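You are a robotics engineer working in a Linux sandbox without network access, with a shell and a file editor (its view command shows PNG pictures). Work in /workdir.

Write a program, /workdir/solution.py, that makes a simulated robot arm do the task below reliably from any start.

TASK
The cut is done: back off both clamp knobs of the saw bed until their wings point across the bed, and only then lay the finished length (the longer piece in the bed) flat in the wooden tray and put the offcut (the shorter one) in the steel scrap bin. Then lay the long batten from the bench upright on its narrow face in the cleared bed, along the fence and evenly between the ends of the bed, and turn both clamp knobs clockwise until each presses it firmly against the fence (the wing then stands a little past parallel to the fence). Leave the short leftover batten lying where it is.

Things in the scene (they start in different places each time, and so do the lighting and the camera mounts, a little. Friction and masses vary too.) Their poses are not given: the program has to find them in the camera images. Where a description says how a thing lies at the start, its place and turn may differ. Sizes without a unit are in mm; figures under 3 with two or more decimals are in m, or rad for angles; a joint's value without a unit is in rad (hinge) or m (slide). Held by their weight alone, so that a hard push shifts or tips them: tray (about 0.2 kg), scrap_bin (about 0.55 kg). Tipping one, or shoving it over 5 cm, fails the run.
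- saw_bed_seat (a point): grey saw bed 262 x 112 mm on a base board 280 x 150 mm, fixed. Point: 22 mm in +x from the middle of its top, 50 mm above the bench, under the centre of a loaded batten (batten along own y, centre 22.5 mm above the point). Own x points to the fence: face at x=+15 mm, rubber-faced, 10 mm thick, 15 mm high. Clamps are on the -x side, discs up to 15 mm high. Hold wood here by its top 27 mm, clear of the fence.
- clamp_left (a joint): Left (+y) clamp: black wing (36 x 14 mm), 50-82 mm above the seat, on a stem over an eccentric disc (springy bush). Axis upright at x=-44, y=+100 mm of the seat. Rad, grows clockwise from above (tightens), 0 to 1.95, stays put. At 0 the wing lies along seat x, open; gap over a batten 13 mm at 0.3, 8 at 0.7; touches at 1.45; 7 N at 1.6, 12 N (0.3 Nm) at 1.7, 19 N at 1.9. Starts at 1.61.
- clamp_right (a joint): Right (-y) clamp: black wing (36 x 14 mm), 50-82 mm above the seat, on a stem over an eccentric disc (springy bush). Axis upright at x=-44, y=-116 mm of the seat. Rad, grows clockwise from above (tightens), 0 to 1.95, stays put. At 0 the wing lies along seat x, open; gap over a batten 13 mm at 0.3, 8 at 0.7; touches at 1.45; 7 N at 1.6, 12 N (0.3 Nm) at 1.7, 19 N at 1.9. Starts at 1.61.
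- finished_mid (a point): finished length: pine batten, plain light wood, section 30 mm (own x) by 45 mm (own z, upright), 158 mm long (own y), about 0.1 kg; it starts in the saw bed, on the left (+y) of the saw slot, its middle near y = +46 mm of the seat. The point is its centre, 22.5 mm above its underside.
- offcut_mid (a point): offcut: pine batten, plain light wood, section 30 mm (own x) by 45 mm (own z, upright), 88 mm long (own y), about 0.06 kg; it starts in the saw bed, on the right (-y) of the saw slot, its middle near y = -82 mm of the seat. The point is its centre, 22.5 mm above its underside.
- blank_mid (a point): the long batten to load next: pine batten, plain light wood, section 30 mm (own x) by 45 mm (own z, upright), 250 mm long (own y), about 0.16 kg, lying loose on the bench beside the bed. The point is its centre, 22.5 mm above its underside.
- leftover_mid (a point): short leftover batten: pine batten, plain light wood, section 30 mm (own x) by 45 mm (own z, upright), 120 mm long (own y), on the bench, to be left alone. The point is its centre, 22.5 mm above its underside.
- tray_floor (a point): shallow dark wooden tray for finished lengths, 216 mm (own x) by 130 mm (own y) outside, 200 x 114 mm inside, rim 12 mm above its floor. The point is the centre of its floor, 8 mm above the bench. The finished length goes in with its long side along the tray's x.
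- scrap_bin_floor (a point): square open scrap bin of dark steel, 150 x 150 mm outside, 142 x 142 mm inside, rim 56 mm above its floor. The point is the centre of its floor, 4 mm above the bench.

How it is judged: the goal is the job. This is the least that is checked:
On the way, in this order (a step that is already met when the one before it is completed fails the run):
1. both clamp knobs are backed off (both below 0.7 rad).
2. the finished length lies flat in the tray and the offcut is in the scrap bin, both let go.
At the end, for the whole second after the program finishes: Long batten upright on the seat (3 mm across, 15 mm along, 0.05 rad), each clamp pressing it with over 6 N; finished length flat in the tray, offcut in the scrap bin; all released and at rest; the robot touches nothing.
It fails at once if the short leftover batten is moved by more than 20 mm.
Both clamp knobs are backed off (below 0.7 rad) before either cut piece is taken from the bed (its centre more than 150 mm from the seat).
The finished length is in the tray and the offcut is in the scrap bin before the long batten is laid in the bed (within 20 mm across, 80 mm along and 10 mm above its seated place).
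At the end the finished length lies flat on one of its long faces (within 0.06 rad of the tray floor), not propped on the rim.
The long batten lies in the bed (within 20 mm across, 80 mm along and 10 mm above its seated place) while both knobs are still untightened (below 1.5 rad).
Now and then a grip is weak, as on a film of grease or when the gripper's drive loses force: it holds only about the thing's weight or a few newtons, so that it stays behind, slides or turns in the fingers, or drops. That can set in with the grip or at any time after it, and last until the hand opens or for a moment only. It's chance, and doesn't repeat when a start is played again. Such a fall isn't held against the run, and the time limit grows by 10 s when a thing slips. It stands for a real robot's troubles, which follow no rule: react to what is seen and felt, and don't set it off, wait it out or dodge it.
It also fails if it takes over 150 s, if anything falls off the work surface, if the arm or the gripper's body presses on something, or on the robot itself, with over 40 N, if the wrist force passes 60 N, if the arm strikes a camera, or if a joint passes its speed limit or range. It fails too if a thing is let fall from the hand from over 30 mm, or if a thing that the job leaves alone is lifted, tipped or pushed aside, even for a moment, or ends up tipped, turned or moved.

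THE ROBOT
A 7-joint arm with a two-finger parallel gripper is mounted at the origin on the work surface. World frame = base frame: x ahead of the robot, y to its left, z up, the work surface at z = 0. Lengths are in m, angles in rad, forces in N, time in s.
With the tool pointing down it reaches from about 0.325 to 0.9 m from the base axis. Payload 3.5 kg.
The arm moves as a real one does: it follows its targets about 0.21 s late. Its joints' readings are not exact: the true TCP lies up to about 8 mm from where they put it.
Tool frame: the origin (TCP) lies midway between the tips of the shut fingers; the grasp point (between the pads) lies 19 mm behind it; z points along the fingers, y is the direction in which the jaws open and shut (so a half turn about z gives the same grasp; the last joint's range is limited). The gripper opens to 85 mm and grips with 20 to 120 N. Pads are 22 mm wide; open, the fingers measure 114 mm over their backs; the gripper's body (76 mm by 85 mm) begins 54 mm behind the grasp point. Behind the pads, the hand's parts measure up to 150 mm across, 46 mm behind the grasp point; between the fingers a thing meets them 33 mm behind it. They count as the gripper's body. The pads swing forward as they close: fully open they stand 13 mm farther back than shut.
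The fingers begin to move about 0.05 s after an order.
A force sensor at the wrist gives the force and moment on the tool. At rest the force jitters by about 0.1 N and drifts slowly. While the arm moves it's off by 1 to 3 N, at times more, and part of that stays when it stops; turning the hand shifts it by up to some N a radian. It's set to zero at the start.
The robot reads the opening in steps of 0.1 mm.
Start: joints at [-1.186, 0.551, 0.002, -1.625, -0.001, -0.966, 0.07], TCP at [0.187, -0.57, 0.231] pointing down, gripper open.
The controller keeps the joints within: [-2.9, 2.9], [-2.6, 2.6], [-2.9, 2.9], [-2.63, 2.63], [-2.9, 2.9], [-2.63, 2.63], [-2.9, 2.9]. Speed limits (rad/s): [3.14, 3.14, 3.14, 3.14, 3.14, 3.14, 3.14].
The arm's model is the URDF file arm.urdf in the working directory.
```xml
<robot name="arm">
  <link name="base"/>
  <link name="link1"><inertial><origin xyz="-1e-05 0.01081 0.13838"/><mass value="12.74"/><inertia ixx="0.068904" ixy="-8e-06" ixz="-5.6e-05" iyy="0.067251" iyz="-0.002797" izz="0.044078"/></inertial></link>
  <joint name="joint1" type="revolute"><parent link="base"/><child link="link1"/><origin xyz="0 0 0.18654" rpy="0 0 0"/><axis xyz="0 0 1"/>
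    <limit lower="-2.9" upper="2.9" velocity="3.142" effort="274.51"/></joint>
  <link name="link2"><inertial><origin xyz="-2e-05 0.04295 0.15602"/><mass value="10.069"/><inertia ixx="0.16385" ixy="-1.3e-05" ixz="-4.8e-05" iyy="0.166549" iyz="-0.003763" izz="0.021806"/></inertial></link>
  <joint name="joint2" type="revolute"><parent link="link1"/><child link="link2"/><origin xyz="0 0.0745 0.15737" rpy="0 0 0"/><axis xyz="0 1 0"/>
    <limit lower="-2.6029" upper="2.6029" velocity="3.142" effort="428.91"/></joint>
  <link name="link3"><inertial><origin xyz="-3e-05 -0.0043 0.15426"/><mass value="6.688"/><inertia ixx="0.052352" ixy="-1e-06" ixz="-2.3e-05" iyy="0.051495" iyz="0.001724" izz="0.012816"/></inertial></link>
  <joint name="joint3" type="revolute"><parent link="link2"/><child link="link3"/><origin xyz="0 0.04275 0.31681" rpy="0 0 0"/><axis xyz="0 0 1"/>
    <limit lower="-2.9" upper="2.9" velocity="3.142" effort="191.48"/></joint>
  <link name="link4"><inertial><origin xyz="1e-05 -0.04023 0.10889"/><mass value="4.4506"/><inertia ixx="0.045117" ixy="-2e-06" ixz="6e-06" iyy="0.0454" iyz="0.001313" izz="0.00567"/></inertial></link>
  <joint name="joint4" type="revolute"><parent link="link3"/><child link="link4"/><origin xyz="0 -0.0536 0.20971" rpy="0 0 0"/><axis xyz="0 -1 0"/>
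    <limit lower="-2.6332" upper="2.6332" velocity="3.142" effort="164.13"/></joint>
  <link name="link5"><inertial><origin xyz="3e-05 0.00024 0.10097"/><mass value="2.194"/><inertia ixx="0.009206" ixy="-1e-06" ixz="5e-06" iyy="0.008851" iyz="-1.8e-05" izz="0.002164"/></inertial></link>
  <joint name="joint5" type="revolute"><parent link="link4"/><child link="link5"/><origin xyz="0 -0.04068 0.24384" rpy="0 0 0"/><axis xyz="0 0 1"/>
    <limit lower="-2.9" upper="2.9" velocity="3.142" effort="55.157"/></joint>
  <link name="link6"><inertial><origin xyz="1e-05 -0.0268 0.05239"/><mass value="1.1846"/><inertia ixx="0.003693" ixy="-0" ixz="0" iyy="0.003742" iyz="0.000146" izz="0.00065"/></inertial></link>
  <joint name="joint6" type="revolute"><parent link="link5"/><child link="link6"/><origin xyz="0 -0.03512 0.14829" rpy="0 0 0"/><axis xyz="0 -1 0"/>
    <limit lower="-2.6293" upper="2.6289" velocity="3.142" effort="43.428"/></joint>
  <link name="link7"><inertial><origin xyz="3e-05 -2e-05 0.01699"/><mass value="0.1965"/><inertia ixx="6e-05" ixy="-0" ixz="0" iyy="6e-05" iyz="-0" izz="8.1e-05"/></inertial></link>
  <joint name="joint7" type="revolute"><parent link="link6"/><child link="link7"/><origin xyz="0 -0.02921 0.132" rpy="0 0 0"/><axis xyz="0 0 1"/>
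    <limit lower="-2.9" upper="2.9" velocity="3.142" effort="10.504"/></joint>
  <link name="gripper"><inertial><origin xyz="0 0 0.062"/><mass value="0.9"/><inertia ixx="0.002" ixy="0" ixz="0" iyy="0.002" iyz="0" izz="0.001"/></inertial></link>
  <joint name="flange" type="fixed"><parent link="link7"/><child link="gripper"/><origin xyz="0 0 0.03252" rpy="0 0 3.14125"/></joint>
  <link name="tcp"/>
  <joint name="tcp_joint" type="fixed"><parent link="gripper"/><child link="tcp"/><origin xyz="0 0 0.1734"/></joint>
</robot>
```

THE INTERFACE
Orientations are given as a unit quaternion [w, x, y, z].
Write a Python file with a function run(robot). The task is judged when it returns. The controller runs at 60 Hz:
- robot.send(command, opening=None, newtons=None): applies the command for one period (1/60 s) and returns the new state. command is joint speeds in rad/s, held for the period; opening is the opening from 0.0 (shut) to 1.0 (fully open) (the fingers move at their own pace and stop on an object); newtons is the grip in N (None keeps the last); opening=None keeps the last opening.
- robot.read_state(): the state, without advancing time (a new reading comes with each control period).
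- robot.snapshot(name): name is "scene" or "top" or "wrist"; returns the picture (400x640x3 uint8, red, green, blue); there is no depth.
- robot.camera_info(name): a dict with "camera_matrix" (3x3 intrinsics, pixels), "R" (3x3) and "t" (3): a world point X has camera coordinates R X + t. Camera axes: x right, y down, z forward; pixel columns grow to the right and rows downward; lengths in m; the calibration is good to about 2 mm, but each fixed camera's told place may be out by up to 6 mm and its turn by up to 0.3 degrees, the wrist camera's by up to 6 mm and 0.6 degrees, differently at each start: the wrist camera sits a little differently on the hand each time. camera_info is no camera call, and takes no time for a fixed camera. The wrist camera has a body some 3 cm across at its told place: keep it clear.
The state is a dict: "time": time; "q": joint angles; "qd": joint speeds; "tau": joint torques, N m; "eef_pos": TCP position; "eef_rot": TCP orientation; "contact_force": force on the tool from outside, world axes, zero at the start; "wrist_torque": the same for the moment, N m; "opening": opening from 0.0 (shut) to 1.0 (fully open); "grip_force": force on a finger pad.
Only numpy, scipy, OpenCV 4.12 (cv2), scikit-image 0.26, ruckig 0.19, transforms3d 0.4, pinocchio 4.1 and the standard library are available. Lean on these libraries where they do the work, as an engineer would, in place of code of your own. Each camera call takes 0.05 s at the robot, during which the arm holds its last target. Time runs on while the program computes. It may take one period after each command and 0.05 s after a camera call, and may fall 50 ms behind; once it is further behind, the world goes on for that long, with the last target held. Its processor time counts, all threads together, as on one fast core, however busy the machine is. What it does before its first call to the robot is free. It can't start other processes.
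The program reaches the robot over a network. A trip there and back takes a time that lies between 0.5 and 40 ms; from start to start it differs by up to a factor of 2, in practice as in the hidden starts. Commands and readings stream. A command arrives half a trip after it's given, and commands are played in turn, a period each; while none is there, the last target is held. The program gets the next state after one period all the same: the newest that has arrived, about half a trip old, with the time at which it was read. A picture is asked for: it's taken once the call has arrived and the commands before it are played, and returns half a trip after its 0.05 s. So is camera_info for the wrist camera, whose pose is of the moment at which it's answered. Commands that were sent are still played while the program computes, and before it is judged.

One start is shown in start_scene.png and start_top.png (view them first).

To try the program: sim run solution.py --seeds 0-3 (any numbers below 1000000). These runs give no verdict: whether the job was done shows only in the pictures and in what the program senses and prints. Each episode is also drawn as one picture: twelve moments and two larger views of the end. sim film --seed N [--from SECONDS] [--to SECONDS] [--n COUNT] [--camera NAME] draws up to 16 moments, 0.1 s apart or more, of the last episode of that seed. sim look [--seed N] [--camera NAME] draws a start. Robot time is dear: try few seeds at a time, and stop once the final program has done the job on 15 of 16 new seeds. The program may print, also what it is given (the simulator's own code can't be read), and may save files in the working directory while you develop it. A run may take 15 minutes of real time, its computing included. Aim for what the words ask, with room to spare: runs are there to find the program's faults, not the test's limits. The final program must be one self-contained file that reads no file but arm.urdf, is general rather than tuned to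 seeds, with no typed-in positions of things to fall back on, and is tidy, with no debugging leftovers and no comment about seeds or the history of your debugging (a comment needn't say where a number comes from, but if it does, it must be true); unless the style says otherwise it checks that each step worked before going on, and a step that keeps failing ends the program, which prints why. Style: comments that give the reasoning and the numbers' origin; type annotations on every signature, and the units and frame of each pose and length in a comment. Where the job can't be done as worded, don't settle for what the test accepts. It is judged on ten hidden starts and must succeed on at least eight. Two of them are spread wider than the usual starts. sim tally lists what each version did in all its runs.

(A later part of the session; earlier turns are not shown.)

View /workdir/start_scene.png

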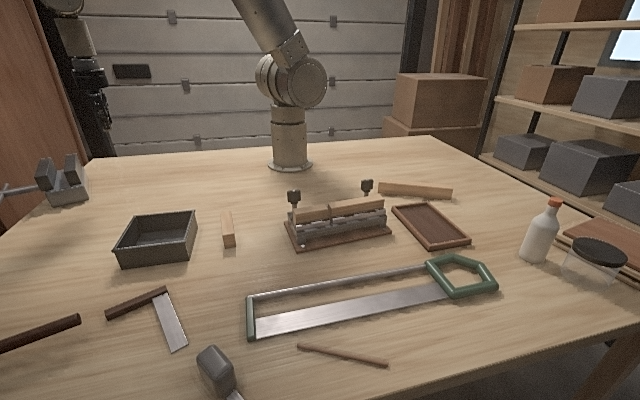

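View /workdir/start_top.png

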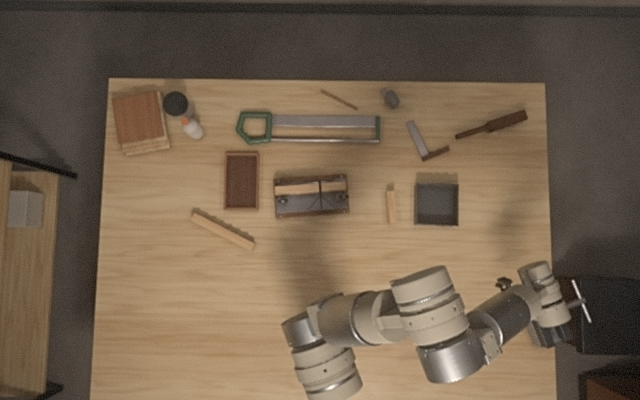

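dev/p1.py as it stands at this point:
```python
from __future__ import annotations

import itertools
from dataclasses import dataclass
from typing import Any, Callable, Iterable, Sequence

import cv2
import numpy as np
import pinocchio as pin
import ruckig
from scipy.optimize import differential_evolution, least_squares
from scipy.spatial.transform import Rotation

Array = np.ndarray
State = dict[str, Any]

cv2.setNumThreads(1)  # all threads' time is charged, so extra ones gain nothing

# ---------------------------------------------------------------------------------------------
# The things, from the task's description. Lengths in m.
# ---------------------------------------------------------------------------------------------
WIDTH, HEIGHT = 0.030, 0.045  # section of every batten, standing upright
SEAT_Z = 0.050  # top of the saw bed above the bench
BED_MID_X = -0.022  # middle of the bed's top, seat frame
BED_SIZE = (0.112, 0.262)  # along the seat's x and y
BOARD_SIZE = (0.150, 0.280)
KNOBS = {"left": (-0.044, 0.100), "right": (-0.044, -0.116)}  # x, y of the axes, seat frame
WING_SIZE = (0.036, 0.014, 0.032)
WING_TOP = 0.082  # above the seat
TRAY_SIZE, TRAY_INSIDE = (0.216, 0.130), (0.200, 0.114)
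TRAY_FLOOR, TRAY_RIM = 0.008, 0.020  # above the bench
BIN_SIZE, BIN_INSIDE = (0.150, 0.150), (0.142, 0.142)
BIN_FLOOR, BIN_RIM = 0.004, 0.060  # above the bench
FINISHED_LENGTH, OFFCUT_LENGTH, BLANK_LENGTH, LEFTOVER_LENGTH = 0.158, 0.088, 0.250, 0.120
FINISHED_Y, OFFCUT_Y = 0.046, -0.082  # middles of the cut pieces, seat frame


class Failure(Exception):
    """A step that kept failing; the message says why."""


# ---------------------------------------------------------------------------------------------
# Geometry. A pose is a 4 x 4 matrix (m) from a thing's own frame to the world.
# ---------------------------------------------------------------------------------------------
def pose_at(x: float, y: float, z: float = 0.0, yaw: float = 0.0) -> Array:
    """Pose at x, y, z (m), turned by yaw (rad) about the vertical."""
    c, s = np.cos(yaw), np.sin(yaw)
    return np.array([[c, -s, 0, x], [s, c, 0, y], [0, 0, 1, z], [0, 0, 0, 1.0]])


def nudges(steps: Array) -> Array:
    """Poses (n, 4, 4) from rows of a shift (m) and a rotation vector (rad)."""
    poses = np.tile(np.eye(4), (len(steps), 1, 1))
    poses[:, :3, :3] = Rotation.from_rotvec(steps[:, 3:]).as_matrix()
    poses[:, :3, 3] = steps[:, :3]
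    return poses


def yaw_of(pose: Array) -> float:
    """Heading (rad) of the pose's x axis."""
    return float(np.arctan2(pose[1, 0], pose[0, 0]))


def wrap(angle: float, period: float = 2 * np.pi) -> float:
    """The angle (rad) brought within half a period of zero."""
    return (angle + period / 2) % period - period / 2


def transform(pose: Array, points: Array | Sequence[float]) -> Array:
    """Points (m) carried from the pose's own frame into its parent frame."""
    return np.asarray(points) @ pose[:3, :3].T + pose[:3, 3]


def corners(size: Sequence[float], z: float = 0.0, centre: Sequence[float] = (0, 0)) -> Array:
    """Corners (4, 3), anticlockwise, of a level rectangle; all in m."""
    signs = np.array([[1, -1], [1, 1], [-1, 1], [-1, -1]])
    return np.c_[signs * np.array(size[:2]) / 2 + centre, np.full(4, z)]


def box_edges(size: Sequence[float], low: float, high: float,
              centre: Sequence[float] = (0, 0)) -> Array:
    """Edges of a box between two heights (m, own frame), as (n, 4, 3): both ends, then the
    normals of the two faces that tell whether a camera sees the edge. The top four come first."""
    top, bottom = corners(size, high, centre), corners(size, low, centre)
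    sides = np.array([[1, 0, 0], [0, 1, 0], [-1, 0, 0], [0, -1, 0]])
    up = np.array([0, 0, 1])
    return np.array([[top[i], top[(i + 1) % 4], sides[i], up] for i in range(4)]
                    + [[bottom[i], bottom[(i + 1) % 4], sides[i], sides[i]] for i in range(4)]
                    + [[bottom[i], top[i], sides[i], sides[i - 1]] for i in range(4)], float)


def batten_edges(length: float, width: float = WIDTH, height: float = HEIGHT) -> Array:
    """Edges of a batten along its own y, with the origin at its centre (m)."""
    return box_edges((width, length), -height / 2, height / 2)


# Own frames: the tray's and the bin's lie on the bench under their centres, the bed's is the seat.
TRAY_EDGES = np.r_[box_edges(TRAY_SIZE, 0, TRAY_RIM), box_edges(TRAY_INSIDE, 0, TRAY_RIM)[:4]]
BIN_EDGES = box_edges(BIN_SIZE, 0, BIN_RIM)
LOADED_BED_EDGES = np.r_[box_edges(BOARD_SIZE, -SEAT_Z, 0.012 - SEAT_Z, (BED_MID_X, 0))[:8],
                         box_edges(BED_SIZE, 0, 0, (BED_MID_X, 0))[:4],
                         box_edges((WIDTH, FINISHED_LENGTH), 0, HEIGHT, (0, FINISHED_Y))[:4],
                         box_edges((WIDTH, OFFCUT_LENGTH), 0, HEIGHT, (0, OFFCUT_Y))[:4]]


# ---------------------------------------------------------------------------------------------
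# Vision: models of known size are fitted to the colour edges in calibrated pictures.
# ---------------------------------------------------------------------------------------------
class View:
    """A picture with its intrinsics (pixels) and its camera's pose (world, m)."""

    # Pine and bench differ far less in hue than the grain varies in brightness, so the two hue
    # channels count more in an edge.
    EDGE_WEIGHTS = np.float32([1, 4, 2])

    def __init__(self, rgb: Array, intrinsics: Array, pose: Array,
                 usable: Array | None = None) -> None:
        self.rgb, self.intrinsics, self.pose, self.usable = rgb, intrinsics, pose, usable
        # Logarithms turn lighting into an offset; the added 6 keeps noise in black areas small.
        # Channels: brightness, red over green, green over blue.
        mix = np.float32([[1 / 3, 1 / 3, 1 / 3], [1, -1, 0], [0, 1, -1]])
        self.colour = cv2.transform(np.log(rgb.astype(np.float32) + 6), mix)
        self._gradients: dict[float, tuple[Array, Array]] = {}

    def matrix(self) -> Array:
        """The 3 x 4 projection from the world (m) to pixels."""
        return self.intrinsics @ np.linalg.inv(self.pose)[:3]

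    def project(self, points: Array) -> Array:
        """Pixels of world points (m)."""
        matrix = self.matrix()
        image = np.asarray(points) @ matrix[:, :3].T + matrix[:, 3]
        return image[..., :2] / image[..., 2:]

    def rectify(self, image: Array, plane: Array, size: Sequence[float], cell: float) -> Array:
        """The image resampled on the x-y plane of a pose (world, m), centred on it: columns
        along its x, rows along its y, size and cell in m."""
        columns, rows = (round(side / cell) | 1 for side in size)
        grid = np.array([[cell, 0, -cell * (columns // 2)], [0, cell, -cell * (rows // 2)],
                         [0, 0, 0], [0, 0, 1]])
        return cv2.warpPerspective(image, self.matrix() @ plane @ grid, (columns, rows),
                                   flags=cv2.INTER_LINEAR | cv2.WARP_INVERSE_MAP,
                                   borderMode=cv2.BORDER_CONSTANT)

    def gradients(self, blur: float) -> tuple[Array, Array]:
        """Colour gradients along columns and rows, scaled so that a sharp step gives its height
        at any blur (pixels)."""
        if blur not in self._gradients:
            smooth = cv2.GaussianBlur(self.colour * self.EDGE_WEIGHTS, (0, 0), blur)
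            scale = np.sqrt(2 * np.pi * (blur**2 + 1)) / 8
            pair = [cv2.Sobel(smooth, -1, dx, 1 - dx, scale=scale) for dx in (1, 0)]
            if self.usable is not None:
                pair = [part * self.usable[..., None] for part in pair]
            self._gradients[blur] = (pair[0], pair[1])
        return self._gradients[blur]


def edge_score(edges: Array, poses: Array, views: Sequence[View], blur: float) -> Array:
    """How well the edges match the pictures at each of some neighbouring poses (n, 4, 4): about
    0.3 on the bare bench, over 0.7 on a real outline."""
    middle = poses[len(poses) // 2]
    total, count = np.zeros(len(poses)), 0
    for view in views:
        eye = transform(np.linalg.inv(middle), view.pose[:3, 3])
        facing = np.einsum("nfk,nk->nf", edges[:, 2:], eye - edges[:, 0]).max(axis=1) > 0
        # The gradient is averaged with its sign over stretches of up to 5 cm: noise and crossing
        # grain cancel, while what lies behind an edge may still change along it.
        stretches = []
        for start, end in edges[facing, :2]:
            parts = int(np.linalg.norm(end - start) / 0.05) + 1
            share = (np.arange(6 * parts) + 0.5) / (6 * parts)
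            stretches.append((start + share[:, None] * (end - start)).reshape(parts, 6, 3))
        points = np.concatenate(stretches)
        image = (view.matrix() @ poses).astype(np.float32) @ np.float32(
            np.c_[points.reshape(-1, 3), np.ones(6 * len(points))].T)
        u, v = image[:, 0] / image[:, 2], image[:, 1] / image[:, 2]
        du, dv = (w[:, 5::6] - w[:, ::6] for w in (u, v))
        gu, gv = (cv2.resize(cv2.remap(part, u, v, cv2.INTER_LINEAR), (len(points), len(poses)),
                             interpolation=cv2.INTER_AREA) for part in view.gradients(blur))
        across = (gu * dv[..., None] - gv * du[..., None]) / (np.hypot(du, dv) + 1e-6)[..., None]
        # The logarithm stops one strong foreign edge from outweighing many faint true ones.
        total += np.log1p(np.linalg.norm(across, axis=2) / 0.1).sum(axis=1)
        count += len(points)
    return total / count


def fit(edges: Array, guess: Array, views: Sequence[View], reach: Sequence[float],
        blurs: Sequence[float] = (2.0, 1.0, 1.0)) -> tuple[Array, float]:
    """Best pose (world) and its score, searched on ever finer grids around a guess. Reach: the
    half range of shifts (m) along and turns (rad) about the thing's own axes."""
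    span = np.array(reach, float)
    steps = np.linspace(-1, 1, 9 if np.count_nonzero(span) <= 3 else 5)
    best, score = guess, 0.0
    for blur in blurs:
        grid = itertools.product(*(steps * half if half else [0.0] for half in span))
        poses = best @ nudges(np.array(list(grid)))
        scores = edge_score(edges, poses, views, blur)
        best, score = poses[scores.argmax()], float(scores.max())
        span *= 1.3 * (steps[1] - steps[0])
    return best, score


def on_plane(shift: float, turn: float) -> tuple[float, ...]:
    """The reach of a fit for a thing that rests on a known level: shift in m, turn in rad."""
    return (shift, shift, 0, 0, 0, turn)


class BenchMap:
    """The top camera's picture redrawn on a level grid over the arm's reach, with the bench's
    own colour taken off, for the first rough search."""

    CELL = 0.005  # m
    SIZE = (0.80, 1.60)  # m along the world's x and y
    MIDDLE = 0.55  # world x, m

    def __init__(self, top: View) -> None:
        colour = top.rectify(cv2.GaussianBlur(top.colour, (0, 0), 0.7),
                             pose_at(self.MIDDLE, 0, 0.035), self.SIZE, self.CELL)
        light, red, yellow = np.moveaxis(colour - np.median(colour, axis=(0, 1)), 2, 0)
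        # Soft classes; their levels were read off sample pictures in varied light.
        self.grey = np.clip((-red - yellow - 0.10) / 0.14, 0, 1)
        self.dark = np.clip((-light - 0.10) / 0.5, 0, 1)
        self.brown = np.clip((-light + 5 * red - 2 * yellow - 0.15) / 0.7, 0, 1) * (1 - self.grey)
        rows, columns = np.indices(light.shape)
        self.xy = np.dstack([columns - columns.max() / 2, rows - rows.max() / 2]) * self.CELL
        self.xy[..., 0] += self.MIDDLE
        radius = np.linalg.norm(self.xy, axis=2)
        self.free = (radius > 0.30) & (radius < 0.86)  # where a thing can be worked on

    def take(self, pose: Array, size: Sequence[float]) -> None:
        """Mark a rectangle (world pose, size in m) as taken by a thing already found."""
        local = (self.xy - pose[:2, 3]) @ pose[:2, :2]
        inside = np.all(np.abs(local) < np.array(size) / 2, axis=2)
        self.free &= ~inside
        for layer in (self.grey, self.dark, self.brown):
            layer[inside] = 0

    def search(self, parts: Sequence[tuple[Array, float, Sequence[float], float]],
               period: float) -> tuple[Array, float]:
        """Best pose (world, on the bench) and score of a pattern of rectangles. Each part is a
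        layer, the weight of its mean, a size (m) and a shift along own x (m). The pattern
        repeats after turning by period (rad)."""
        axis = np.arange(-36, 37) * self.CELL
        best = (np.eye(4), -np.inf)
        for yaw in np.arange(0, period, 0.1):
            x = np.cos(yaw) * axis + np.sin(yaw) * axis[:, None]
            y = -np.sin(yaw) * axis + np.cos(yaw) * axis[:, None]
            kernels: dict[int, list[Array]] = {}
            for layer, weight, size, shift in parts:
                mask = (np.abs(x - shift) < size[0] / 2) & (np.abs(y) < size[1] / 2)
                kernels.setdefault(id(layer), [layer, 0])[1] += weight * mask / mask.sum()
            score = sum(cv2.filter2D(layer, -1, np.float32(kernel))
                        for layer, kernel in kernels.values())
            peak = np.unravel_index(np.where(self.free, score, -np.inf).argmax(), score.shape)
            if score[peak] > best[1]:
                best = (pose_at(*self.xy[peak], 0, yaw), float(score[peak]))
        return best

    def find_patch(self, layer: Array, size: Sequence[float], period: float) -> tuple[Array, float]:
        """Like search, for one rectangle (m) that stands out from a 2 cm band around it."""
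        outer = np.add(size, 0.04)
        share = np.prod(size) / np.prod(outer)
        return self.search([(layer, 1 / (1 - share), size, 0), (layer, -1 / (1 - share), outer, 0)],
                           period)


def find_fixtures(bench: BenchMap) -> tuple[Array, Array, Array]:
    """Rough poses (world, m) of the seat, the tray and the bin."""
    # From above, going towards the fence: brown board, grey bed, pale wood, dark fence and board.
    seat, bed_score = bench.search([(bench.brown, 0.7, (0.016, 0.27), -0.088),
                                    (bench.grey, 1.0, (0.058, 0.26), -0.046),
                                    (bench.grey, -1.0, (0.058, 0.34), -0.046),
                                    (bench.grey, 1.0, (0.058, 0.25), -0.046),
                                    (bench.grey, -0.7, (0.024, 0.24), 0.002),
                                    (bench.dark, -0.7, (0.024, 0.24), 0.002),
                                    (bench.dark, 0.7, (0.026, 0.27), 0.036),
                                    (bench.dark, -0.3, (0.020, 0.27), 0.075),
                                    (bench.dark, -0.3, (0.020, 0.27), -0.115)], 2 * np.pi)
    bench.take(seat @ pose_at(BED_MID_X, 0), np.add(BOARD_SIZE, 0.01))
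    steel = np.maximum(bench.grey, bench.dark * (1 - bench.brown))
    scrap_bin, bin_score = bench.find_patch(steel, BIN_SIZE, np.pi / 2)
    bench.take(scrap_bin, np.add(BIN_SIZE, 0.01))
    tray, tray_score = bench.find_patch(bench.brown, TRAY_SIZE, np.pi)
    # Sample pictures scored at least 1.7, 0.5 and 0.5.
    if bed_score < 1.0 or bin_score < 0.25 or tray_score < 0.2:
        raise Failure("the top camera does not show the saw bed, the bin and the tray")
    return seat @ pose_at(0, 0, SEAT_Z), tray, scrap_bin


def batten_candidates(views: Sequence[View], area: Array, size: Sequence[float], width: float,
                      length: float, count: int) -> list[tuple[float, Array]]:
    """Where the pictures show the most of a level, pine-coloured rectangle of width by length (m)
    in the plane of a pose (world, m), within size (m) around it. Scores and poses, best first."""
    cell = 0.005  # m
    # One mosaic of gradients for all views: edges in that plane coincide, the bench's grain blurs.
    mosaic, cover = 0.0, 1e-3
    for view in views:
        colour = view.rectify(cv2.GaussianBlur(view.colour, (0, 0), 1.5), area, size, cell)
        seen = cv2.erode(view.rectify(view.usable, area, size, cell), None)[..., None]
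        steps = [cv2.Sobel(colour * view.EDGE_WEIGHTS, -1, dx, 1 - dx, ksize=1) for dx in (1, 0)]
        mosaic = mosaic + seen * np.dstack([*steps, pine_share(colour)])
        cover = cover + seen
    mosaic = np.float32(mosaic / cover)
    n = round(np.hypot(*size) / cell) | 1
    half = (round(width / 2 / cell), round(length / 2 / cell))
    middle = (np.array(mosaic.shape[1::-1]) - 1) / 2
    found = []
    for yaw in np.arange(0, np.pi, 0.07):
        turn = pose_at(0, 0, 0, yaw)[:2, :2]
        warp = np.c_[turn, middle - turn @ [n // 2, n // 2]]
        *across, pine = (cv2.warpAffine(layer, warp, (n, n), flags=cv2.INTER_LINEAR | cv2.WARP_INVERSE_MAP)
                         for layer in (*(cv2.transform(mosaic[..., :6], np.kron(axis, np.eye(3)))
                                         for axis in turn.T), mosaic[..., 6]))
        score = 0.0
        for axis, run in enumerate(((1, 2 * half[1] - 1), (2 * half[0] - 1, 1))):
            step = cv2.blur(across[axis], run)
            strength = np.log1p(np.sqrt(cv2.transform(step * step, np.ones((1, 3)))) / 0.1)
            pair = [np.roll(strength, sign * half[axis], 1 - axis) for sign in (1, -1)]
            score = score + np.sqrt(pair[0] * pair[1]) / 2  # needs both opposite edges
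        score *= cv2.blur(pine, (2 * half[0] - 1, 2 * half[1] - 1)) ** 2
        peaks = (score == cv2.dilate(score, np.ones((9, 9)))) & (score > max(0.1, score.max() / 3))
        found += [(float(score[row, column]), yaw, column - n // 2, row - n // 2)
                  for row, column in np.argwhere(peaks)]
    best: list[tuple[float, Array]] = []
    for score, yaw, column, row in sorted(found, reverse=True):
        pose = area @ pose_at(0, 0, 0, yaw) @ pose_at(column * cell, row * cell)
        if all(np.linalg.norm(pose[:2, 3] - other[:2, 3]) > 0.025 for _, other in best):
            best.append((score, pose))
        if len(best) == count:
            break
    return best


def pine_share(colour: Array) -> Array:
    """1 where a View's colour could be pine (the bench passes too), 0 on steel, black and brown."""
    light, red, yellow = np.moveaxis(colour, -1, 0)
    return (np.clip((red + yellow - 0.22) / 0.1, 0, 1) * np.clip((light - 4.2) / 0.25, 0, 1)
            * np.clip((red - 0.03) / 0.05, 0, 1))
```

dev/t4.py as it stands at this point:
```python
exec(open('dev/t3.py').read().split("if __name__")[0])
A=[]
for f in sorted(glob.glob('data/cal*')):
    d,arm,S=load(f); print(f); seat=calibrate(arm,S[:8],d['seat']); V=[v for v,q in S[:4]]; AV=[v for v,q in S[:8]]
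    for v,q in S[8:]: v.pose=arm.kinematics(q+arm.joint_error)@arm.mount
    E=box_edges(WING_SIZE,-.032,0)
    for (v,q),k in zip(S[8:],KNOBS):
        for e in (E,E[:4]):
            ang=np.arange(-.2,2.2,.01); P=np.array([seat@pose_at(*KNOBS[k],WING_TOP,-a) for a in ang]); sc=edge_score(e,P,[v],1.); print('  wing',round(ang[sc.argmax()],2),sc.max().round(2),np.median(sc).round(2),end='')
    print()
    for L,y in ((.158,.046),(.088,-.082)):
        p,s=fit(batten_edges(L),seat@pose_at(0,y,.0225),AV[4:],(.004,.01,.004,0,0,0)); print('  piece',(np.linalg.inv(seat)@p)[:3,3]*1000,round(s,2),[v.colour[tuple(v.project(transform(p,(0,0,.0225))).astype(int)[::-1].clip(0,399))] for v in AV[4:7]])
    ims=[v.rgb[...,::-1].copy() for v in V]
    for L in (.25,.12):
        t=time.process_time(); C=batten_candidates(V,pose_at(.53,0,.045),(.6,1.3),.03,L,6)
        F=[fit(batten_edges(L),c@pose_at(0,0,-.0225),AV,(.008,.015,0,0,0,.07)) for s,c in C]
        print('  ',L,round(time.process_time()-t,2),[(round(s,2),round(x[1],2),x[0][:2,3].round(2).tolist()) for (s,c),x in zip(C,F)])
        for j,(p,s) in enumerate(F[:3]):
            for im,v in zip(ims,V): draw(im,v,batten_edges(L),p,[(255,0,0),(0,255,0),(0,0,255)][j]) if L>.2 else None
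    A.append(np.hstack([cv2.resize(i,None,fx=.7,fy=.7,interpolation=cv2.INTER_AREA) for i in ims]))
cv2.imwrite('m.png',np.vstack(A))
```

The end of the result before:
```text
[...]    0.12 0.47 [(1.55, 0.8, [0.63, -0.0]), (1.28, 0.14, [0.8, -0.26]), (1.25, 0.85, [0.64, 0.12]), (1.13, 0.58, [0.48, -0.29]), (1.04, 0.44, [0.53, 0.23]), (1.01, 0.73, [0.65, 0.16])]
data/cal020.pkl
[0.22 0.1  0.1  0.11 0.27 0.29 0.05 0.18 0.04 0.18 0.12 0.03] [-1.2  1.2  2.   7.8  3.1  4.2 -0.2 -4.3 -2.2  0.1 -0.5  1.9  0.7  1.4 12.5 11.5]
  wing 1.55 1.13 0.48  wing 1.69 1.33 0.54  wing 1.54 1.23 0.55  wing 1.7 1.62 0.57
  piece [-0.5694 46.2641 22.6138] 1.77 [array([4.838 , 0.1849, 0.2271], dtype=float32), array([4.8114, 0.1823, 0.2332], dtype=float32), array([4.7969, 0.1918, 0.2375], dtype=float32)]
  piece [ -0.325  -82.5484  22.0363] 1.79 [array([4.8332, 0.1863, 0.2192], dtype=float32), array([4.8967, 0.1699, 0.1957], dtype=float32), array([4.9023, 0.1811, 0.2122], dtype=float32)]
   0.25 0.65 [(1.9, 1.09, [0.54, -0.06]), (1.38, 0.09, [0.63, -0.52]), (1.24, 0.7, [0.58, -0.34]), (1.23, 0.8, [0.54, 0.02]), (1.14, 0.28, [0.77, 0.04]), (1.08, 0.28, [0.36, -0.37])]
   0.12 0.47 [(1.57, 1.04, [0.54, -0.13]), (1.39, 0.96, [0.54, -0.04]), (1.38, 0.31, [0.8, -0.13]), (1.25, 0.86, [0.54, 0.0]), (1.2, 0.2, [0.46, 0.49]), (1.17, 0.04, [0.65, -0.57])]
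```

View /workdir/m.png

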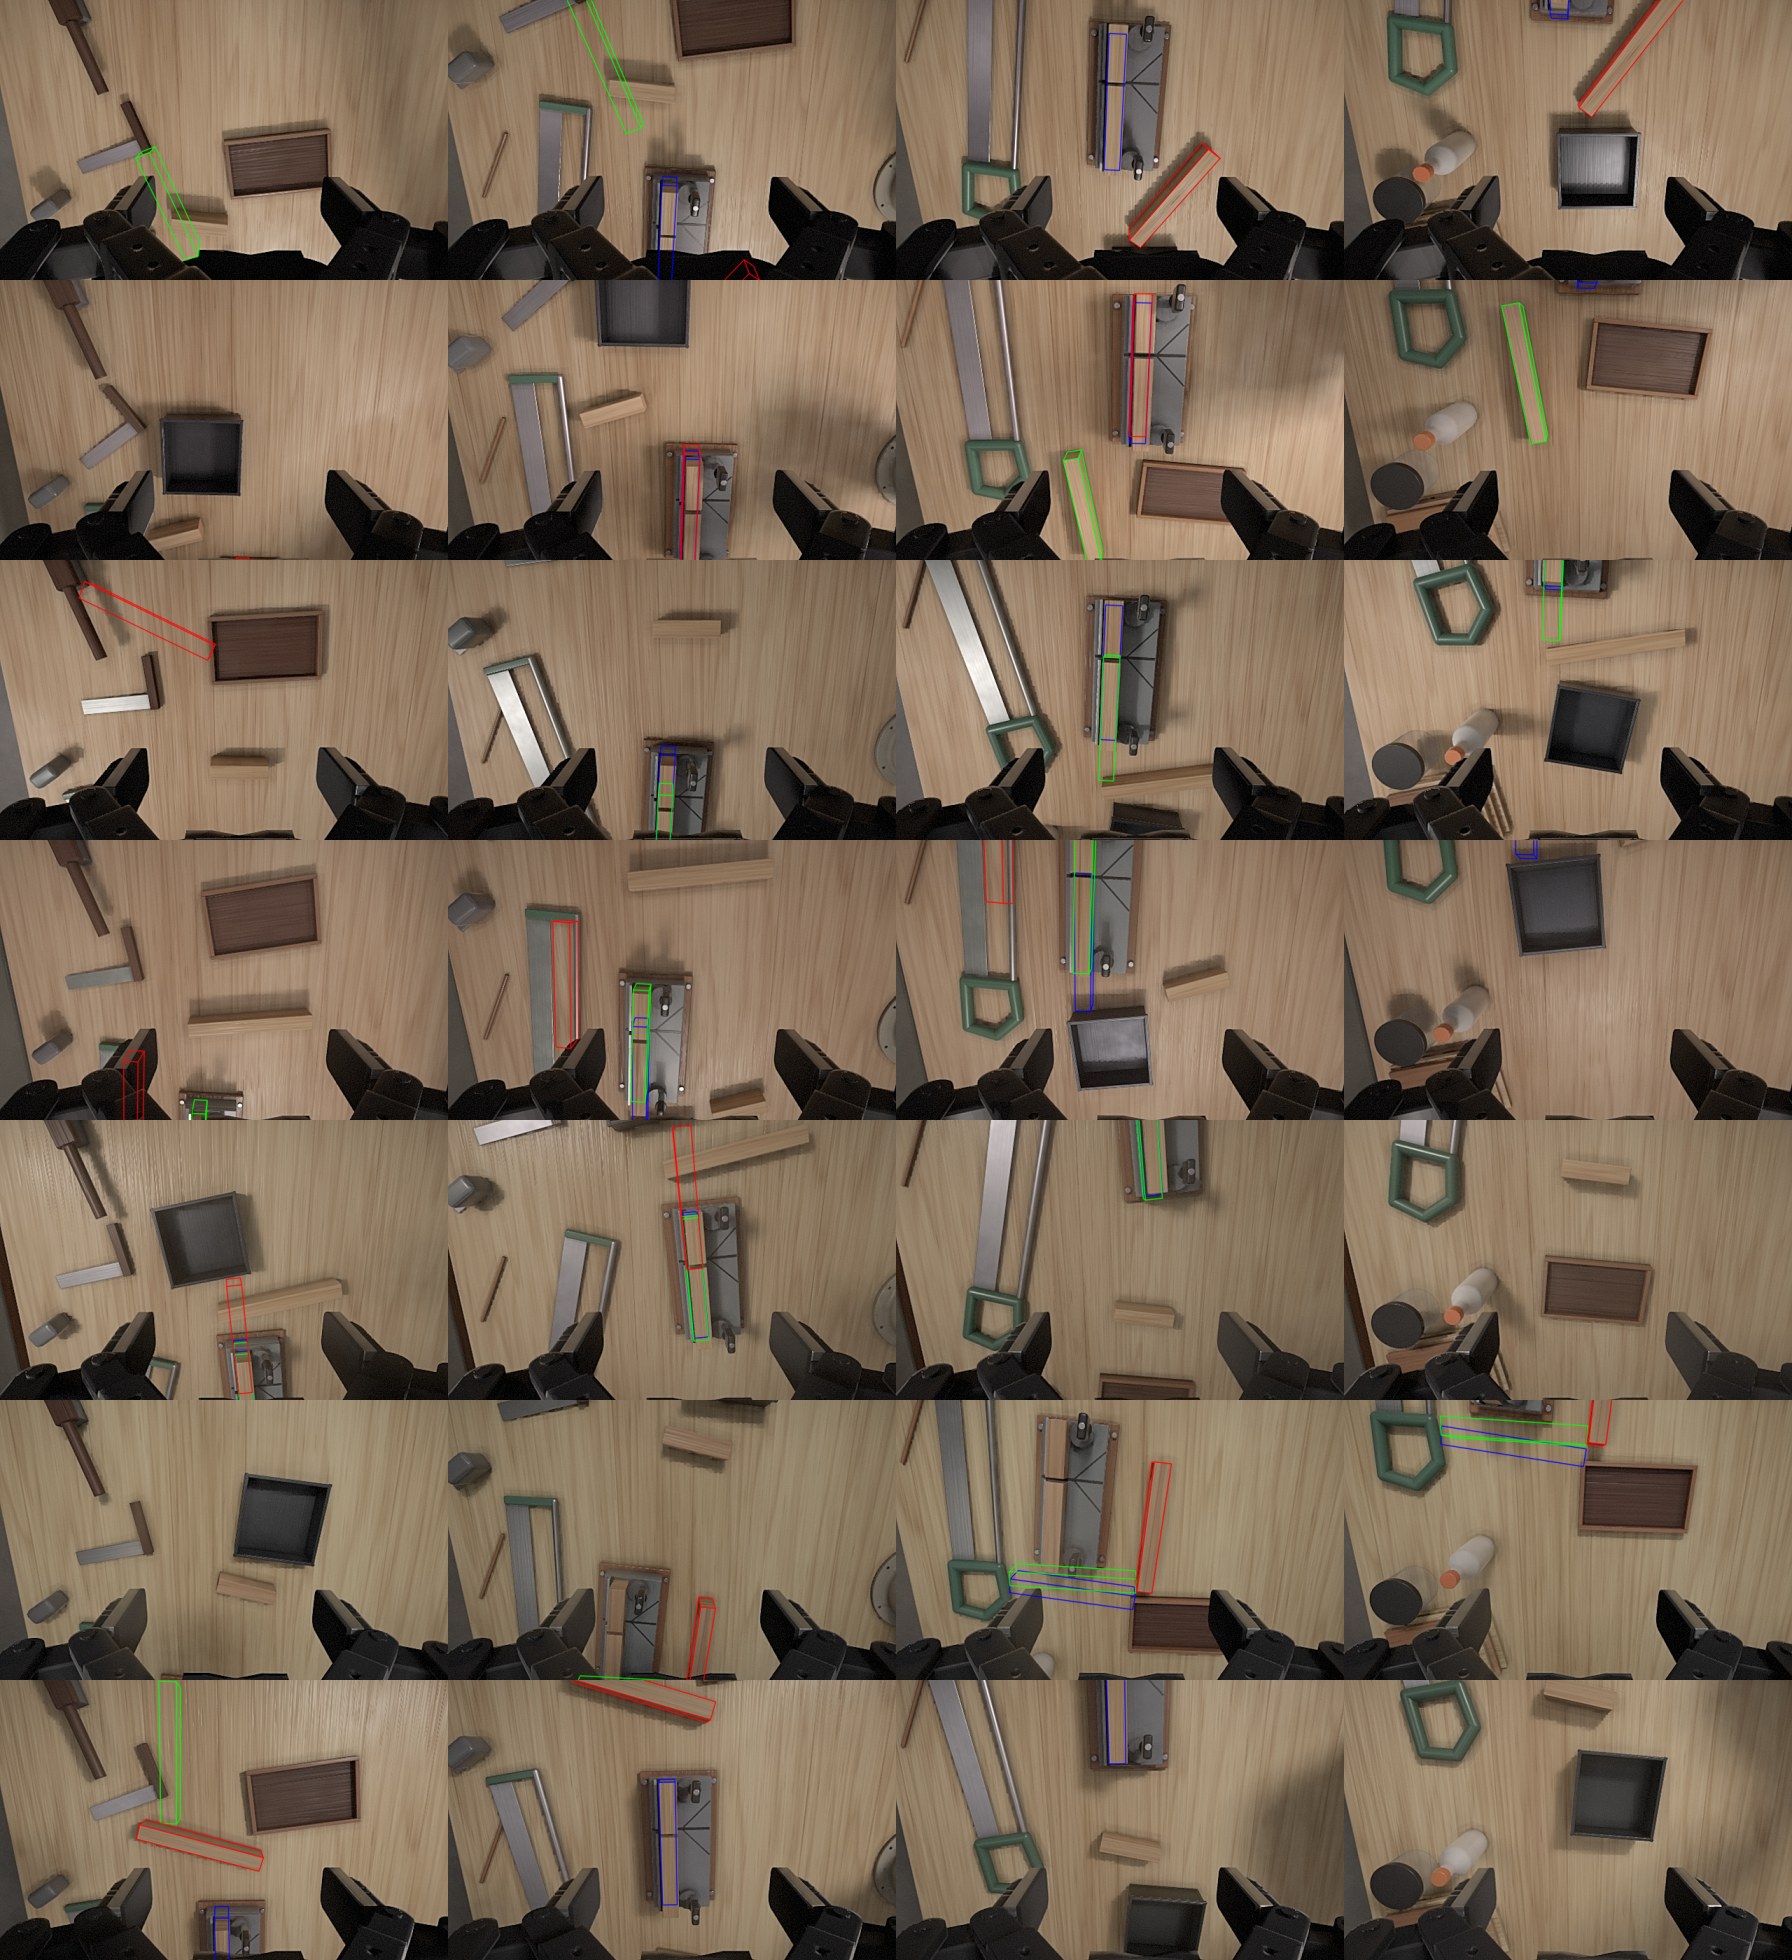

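```bash
cd /workdir; python3 - <<'E'
p1=open('dev/p1.py').read()
a=p1.index('def edge_score'); b=p1.index('def fit(')
p1=p1[:a]+'''def edge_steps(edges: Array, poses: Array, views: Sequence[View], blur: float) -> tuple[Array, Array]:
    """The colour steps (poses by stretches) across the stretches of edge that the views show, at
    some neighbouring poses (n, 4, 4; world), and the edge that each stretch belongs to."""
    # The gradient is averaged with its sign over stretches of up to 5 cm: noise and crossing grain
    # cancel, while what lies behind an edge may still change along it.
    parts = (np.linalg.norm(edges[:, 1] - edges[:, 0], axis=1) / 0.05).astype(int) + 1
    owner = np.repeat(np.arange(len(edges)), parts)
    share = np.concatenate([(np.arange(6 * n) + 0.5) / (6 * n) for n in parts]).reshape(-1, 6, 1)
    stretches = edges[owner, None, 0] * (1 - share) + edges[owner, None, 1] * share
    middle = poses[len(poses) // 2]
    steps, owners = [np.zeros((len(poses), 0))], [owner[:0]]
    for view in views:
        eye = transform(np.linalg.inv(middle), view.pose[:3, 3])
        facing = np.einsum("nfk,nk->nf", edges[:, 2:], eye - edges[:, 0]).max(axis=1) > 0
        shown = facing[owner] & view.shows(transform(middle, stretches.mean(axis=1)))
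        if not shown.any():
            continue
        points = stretches[shown].reshape(-1, 3)
        image = np.float32(view.matrix() @ poses) @ np.float32(np.c_[points, np.ones(len(points))].T)
        u, v = image[:, 0] / image[:, 2], image[:, 1] / image[:, 2]
        du, dv = (w[:, 5::6, None] - w[:, ::6, None] for w in (u, v))
        gu, gv = (cv2.resize(cv2.remap(part, u, v, cv2.INTER_LINEAR), (shown.sum(), len(poses)),
                             interpolation=cv2.INTER_AREA) for part in view.gradients(blur))
        steps.append(np.linalg.norm((gu * dv - gv * du) / (np.hypot(du, dv) + 1e-6), axis=2))
        owners.append(owner[shown])
    return np.hstack(steps), np.concatenate(owners)


def edge_score(edges: Array, poses: Array, views: Sequence[View], blur: float) -> Array:
    """How well the edges match the pictures at each of some neighbouring poses (world). The
    logarithm stops one strong foreign edge from outweighing many faint true ones."""
    steps, _ = edge_steps(edges, poses, views, blur)
    return np.log1p(steps / 0.1).sum(axis=1) / max(1, steps.shape[1])


def support(edges: Array, pose: Array, views: Sequence[View]) -> float:
    """From 0 to 1, how well every one of the edges shows at a pose (world). A chance fit gets
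    some edges from other things but hardly all, so the weaker ones decide."""
    steps, owner = edge_steps(edges, pose[None], views, 1.0)
    shown = steps[0] ** 2 / (steps[0] ** 2 + 0.12**2)
    each = np.sort([shown[owner == edge].mean() for edge in set(owner)])
    return float(each[:len(each) * 2 // 3].mean()) if len(each) >= 4 else 0.0


'''+p1[b:]
p1=p1.replace('''    def rectify(''','''    def shows(self, points: Array) -> Array:
        """Which world points (m) fall inside the picture and clear of the fingers."""
        column, row = np.moveaxis(np.round(self.project(points)).astype(int), -1, 0)
        inside = (row >= 4) & (row < 396) & (column >= 4) & (column < 636)
        return inside & (self.usable[row.clip(0, 399), column.clip(0, 639)] > 0)

    def rectify(''')
p1=p1.replace("self.rgb, self.intrinsics, self.pose, self.usable = rgb, intrinsics, pose, usable","self.rgb, self.intrinsics, self.pose = rgb, intrinsics, pose\n        self.usable = np.ones(rgb.shape[:2], np.float32) if usable is None else usable")
p1=p1.replace('''            pair = [cv2.Sobel(smooth, -1, dx, 1 - dx, scale=scale) for dx in (1, 0)]
            if self.usable is not None:
                pair = [part * self.usable[..., None] for part in pair]
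            self._gradients[blur] = (pair[0], pair[1])
''','''            self._gradients[blur] = (cv2.Sobel(smooth, -1, 1, 0, scale=scale),
                                     cv2.Sobel(smooth, -1, 0, 1, scale=scale))
''')
p1=p1.replace('''        mosaic = mosaic + seen * np.dstack([*steps, pine_share(colour)])''','''        limit = 1 / np.sqrt(1 + sum(step**2 for step in steps).sum(axis=2, keepdims=True) / 0.25**2)
        mosaic = mosaic + seen * np.dstack([steps[0] * limit, steps[1] * limit, pine_share(colour)])''')
open('dev/p1.py','w').write(p1)
E
cat > dev/t4.py <<'E'
exec(open('dev/t3.py').read().split("if __name__")[0])
A=[];W=[]
def topcol(p,L,V):
    pts=transform(p,[(x,y,.0225) for x in (-.008,0,.008) for y in np.linspace(-.45,.45,12)*L]); o=[]
    for v in V:
        m=v.shows(pts); px=v.project(pts[m]).round().astype(int); o+=list(v.colour[px[:,1],px[:,0]])
    return np.median(o,0) if o else np.zeros(3)
for f in sorted(glob.glob('data/cal*')):
    d,arm,S=load(f); print(f); seat=calibrate(arm,S[:8],d['seat']); V=[v for v,q in S[:4]]; AV=[v for v,q in S[:8]]
    for v,q in S[8:]: v.pose=arm.kinematics(q+arm.joint_error)@arm.mount
    W.append(np.vstack([v.rectify(v.rgb,screw_pose(seat,k),(.06,.06),.00025)[...,::-1] for (v,q),k in zip(S[8:],KNOBS)]))
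    ref=topcol(seat@pose_at(0,.046,.0225),.158,V); print('ref',ref)
    for L in (.25,.12):
        t=time.process_time(); C=batten_candidates(V,pose_at(.53,0,.045),(.6,1.3),.03,L,16)
        C=[(s,c) for s,c in C if np.any(np.abs(transform(np.linalg.inv(seat),c[:3,3])[:2]-(-.022,0))>(.085,.15))][:6]
        F=[fit(batten_edges(L),c@pose_at(0,0,-.0225),V,(.008,.015,0,0,0,.07)) for s,c in C]
        print('  ',L,round(time.process_time()-t,2))
        for (s,c),x in zip(C,F): print('       ',round(s,2),round(x[1],2),round(support(batten_edges(L),x[0],V),2),x[0][:2,3].round(2),(topcol(x[0],L,V)-ref).round(3))
cv2.imwrite('m.png',np.hstack(W))
E
python3 dev/t4.py
```

View /workdir/m.png

```text
data/cal005.pkl
[0.01 0.04 0.08 0.16 0.05 0.12 0.2  0.1  0.16 0.11 0.11] [-1.9  5.4 -1.6  0.8 -1.  -0.4 -0.1 -2.2 -1.4  1.9 -1.3  0.3 -0.1 -0.5  2.6 10.1]
ref [4.9462 0.1649 0.2093]
   0.25 0.3
        0.74 1.5 0.64 [0.43 0.3 ] [-0.008  0.006 -0.004]
        0.68 1.45 0.52 [0.76 0.11] [-0.087  0.002  0.003]
        0.65 1.47 0.54 [ 0.74 -0.03] [-0.13   0.011  0.008]
        0.64 1.24 0.43 [0.6  0.03] [-0.11   0.008 -0.   ]
        0.58 0.9 0.51 [ 0.82 -0.48] [ 0.026 -0.02  -0.012]
        0.58 0.56 0.23 [0.68 0.44] [-0.069  0.009  0.008]
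   0.12 0.24
        0.8 0.58 0.18 [ 0.77 -0.27] [-0.102 -0.005  0.001]
        0.7 1.23 0.35 [ 0.73 -0.1 ] [-0.141  0.013  0.01 ]
        0.66 1.22 0.27 [0.77 0.17] [-0.071 -0.003 -0.001]
        0.66 1.0 0.37 [ 0.5  -0.21] [ 0.054 -0.016 -0.022]
        0.64 0.73 0.16 [ 0.52 -0.07] [-0.435 -0.001 -0.004]
        0.63 1.37 0.32 [0.59 0.12] [-0.593  0.056  0.01 ]
data/cal006.pkl
[0.05 0.08 0.04 0.19 0.1  0.04 0.05 0.17 0.07 0.12 0.1 ] [-2.3 -0.2  3.6  4.2  1.4  5.3 -0.1 -2.3 -1.9  1.3 -1.2  0.8  1.1  0.4  8.6  8.4]
ref [4.8586 0.2148 0.2195]
   0.25 0.28
        0.97 1.55 0.8 [0.61 0.37] [ 0.141 -0.024 -0.01 ]
        0.71 0.9 0.4 [ 0.69 -0.26] [-0.2   -0.033 -0.   ]
        0.7 1.63 0.57 [ 0.76 -0.06] [ 0.033 -0.044 -0.016]
        0.69 1.26 0.33 [0.76 0.09] [ 0.024 -0.042 -0.016]
        0.66 1.4 0.46 [0.56 0.07] [-0.347  0.006  0.032]
        0.64 0.87 0.33 [ 0.63 -0.14] [ 0.054 -0.02  -0.006]
   0.12 0.23
        0.98 1.53 0.75 [ 0.64 -0.13] [ 0.13  -0.019 -0.014]
        0.84 1.18 0.38 [ 0.68 -0.32] [-0.344 -0.016  0.012]
        0.8 1.13 0.6 [ 0.67 -0.2 ] [ 0.083 -0.032 -0.005]
        0.76 0.74 0.39 [ 0.69 -0.21] [ 0.136 -0.055 -0.024]
        0.75 1.38 0.43 [ 0.76 -0.13] [-0.005 -0.041 -0.018]
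        0.75 0.7 0.23 [ 0.75 -0.26] [ 0.111 -0.06  -0.031]
data/cal007.pkl
[0.1  0.1  0.12 0.17 0.06 0.24 0.31 0.17 0.05 0.02 0.12] [ 1.7  1.2  0.7  7.5 -3.   6.9 -0.1 -2.4 -1.6  1.7 -1.3  0.6  1.9 -1.2  6.3  8.3]
ref [4.9078 0.1799 0.2249]
   0.25 0.28
        0.69 1.44 0.47 [0.75 0.08] [ 0.065 -0.031 -0.045]
        0.67 1.4 0.26 [ 0.79 -0.06] [ 0.025 -0.027 -0.045]
        0.65 0.77 0.46 [ 0.49 -0.14] [-0.06  -0.001 -0.016]
        0.63 0.88 0.41 [ 0.55 -0.25] [-0.098  0.014  0.007]
        0.62 1.3 0.27 [0.44 0.11] [-0.453 -0.006 -0.02 ]
        0.62 1.16 0.61 [ 0.73 -0.49] [ 0.009 -0.015 -0.031]
   0.12 0.24
        0.84 1.27 0.21 [ 0.76 -0.55] [-0.031 -0.012 -0.026]
        0.82 0.91 0.34 [0.69 0.4 ] [ 0.131 -0.015 -0.032]
        0.68 0.82 0.4 [0.61 0.48] [-0.222  0.005 -0.009]
        0.68 0.92 0.3 [ 0.48 -0.38] [ 0.009 -0.008 -0.021]
        0.68 1.29 0.48 [ 0.35 -0.5 ] [-0.36  -0.001 -0.022]
        0.67 1.68 0.33 [0.74 0.15] [ 0.03  -0.027 -0.04 ]
data/cal013.pkl
[0.05 0.17 0.09 0.07 0.14 0.28 0.32 0.15 0.18 0.19] [-2.8 -0.4  2.2 -3.  -5.   0.8 -0.  -2.1 -2.5  1.9 -0.9  0.2  0.4 -6.9 -1.2  5.9]
ref [4.8408 0.2007 0.2288]
   0.25 0.29
        0.75 0.59 0.13 [ 0.48 -0.34] [-0.325 -0.003 -0.023]
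        0.73 0.59 0.15 [ 0.47 -0.34] [-0.336 -0.005 -0.025]
        0.7 1.42 0.33 [ 0.75 -0.11] [-0.027 -0.032 -0.045]
        0.7 0.86 0.35 [ 0.58 -0.43] [-0.096  0.004 -0.023]
        0.7 0.71 0.36 [0.61 0.22] [-0.4   -0.001 -0.031]
        0.69 1.37 0.32 [0.76 0.04] [-0.032 -0.02  -0.036]
   0.12 0.23
        0.79 0.81 0.25 [ 0.39 -0.4 ] [ 0.112 -0.034 -0.05 ]
        0.79 1.04 0.26 [ 0.75 -0.55] [-0.216 -0.017 -0.029]
        0.76 1.58 0.64 [0.39 0.19] [ 0.061 -0.011 -0.   ]
        0.74 0.59 0.19 [ 0.43 -0.34] [-0.307 -0.009 -0.028]
        0.73 0.62 0.12 [ 0.53 -0.34] [-0.245 -0.002 -0.023]
        0.71 1.07 0.17 [0.76 0.11] [ 0.041 -0.027 -0.041]
data/cal014.pkl
[0.19 0.23 0.1  0.16 0.35 0.17 0.1  0.29 0.15 0.14 0.16 0.09] [-2.5 -2.1  0.1 -0.   4.1  2.9  0.  -3.3 -1.7  0.8 -0.6  1.2  0.3  3.3 -6.6  5. ]
ref [4.8534 0.1694 0.2213]
   0.25 0.3
        0.74 1.36 0.64 [ 0.42 -0.31] [-0.035  0.017  0.019]
        0.7 1.33 0.34 [0.73 0.13] [-0.01  -0.023 -0.02 ]
        0.62 1.1 0.2 [ 0.38 -0.07] [-0.154 -0.017 -0.007]
        0.62 0.9 0.4 [ 0.47 -0.41] [-0.19  -0.035 -0.01 ]
        0.61 1.36 0.5 [ 0.69 -0.02] [-0.026 -0.013 -0.015]
        0.6 0.5 0.24 [ 0.45 -0.41] [-0.037 -0.032 -0.015]
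   0.12 0.25
        0.72 1.22 0.56 [0.48 0.29] [-0.031  0.017  0.016]
        0.67 1.22 0.23 [ 0.67 -0.09] [-0.034 -0.015 -0.01 ]
        0.67 1.3 0.45 [0.74 0.19] [-0.014 -0.027 -0.019]
        0.64 0.7 0.33 [0.73 0.41] [ 0.045 -0.019 -0.006]
        0.64 0.64 0.26 [0.75 0.42] [ 0.079 -0.033 -0.017]
        0.62 0.56 0.29 [ 0.58 -0.09] [ 0.02  -0.027 -0.017]
data/cal019.pkl
[0.1  0.2  0.01 0.28 0.08 0.14 0.24 0.14 0.08 0.12 0.18] [ 2.5 -1.1 -0.8 -3.9  0.6 -3.3  0.  -1.6 -3.7  2.8 -0.7  0.  -0.7 -3.7 -4.3  2.2]
ref [4.8487 0.1843 0.2059]
   0.25 0.33
        0.81 1.72 0.87 [0.47 0.15] [-0.08   0.019  0.017]
        0.7 0.58 0.16 [0.62 0.25] [-0.064 -0.045  0.029]
        0.64 0.5 0.13 [0.62 0.28] [ 0.003 -0.049  0.027]
        0.63 0.34 0.04 [ 0.62 -0.48] [ 0.05  -0.05   0.028]
        0.61 0.74 0.27 [ 0.47 -0.12] [-0.009 -0.058  0.023]
        0.61 0.6 0.22 [ 0.62 -0.06] [-0.081 -0.037  0.025]
   0.12 0.24
        0.85 0.66 0.19 [ 0.8  -0.28] [-0.036 -0.058  0.024]
        0.82 1.42 0.78 [ 0.48 -0.29] [-0.066  0.013  0.008]
        0.67 1.2 0.36 [ 0.78 -0.11] [-0.012 -0.078  0.005]
        0.63 0.57 0.22 [0.76 0.41] [ 0.077 -0.07   0.01 ]
        0.62 0.48 0.11 [0.74 0.39] [ 0.074 -0.068  0.011]
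        0.62 1.51 0.59 [0.47 0.22] [-0.066  0.02   0.015]
data/cal020.pkl
[0.22 0.1  0.1  0.11 0.27 0.29 0.05 0.18 0.04 0.18 0.12 0.03] [-1.2  1.2  2.   7.8  3.1  4.2 -0.2 -4.3 -2.2  0.1 -0.5  1.9  0.7  1.4 12.5 11.5]
ref [4.7676 0.1895 0.2318]
   0.25 0.29
        0.84 1.48 0.74 [ 0.58 -0.34] [ 0.071 -0.024 -0.016]
        0.79 1.35 0.3 [0.76 0.07] [ 0.103 -0.057 -0.029]
        0.75 0.59 0.07 [ 0.62 -0.51] [ 0.086 -0.033 -0.004]
        0.68 0.94 0.41 [0.53 0.38] [-0.216 -0.019  0.006]
        0.68 0.74 0.22 [0.43 0.5 ] [-0.071 -0.05  -0.022]
        0.65 0.88 0.36 [0.57 0.21] [ 0.077 -0.016 -0.005]
   0.12 0.24
        0.93 1.13 0.46 [0.47 0.49] [-0.167 -0.051 -0.02 ]
        0.89 1.33 0.31 [ 0.8  -0.13] [ 0.037 -0.058 -0.028]
        0.84 1.49 0.75 [0.51 0.23] [ 0.074 -0.014 -0.005]
        0.73 0.65 0.22 [ 0.65 -0.37] [-0.005 -0.005  0.003]
        0.7 0.87 0.34 [0.48 0.5 ] [-0.091 -0.048 -0.017]
        0.7 0.96 0.25 [0.54 0.12] [ 0.019 -0.03  -0.005]
```

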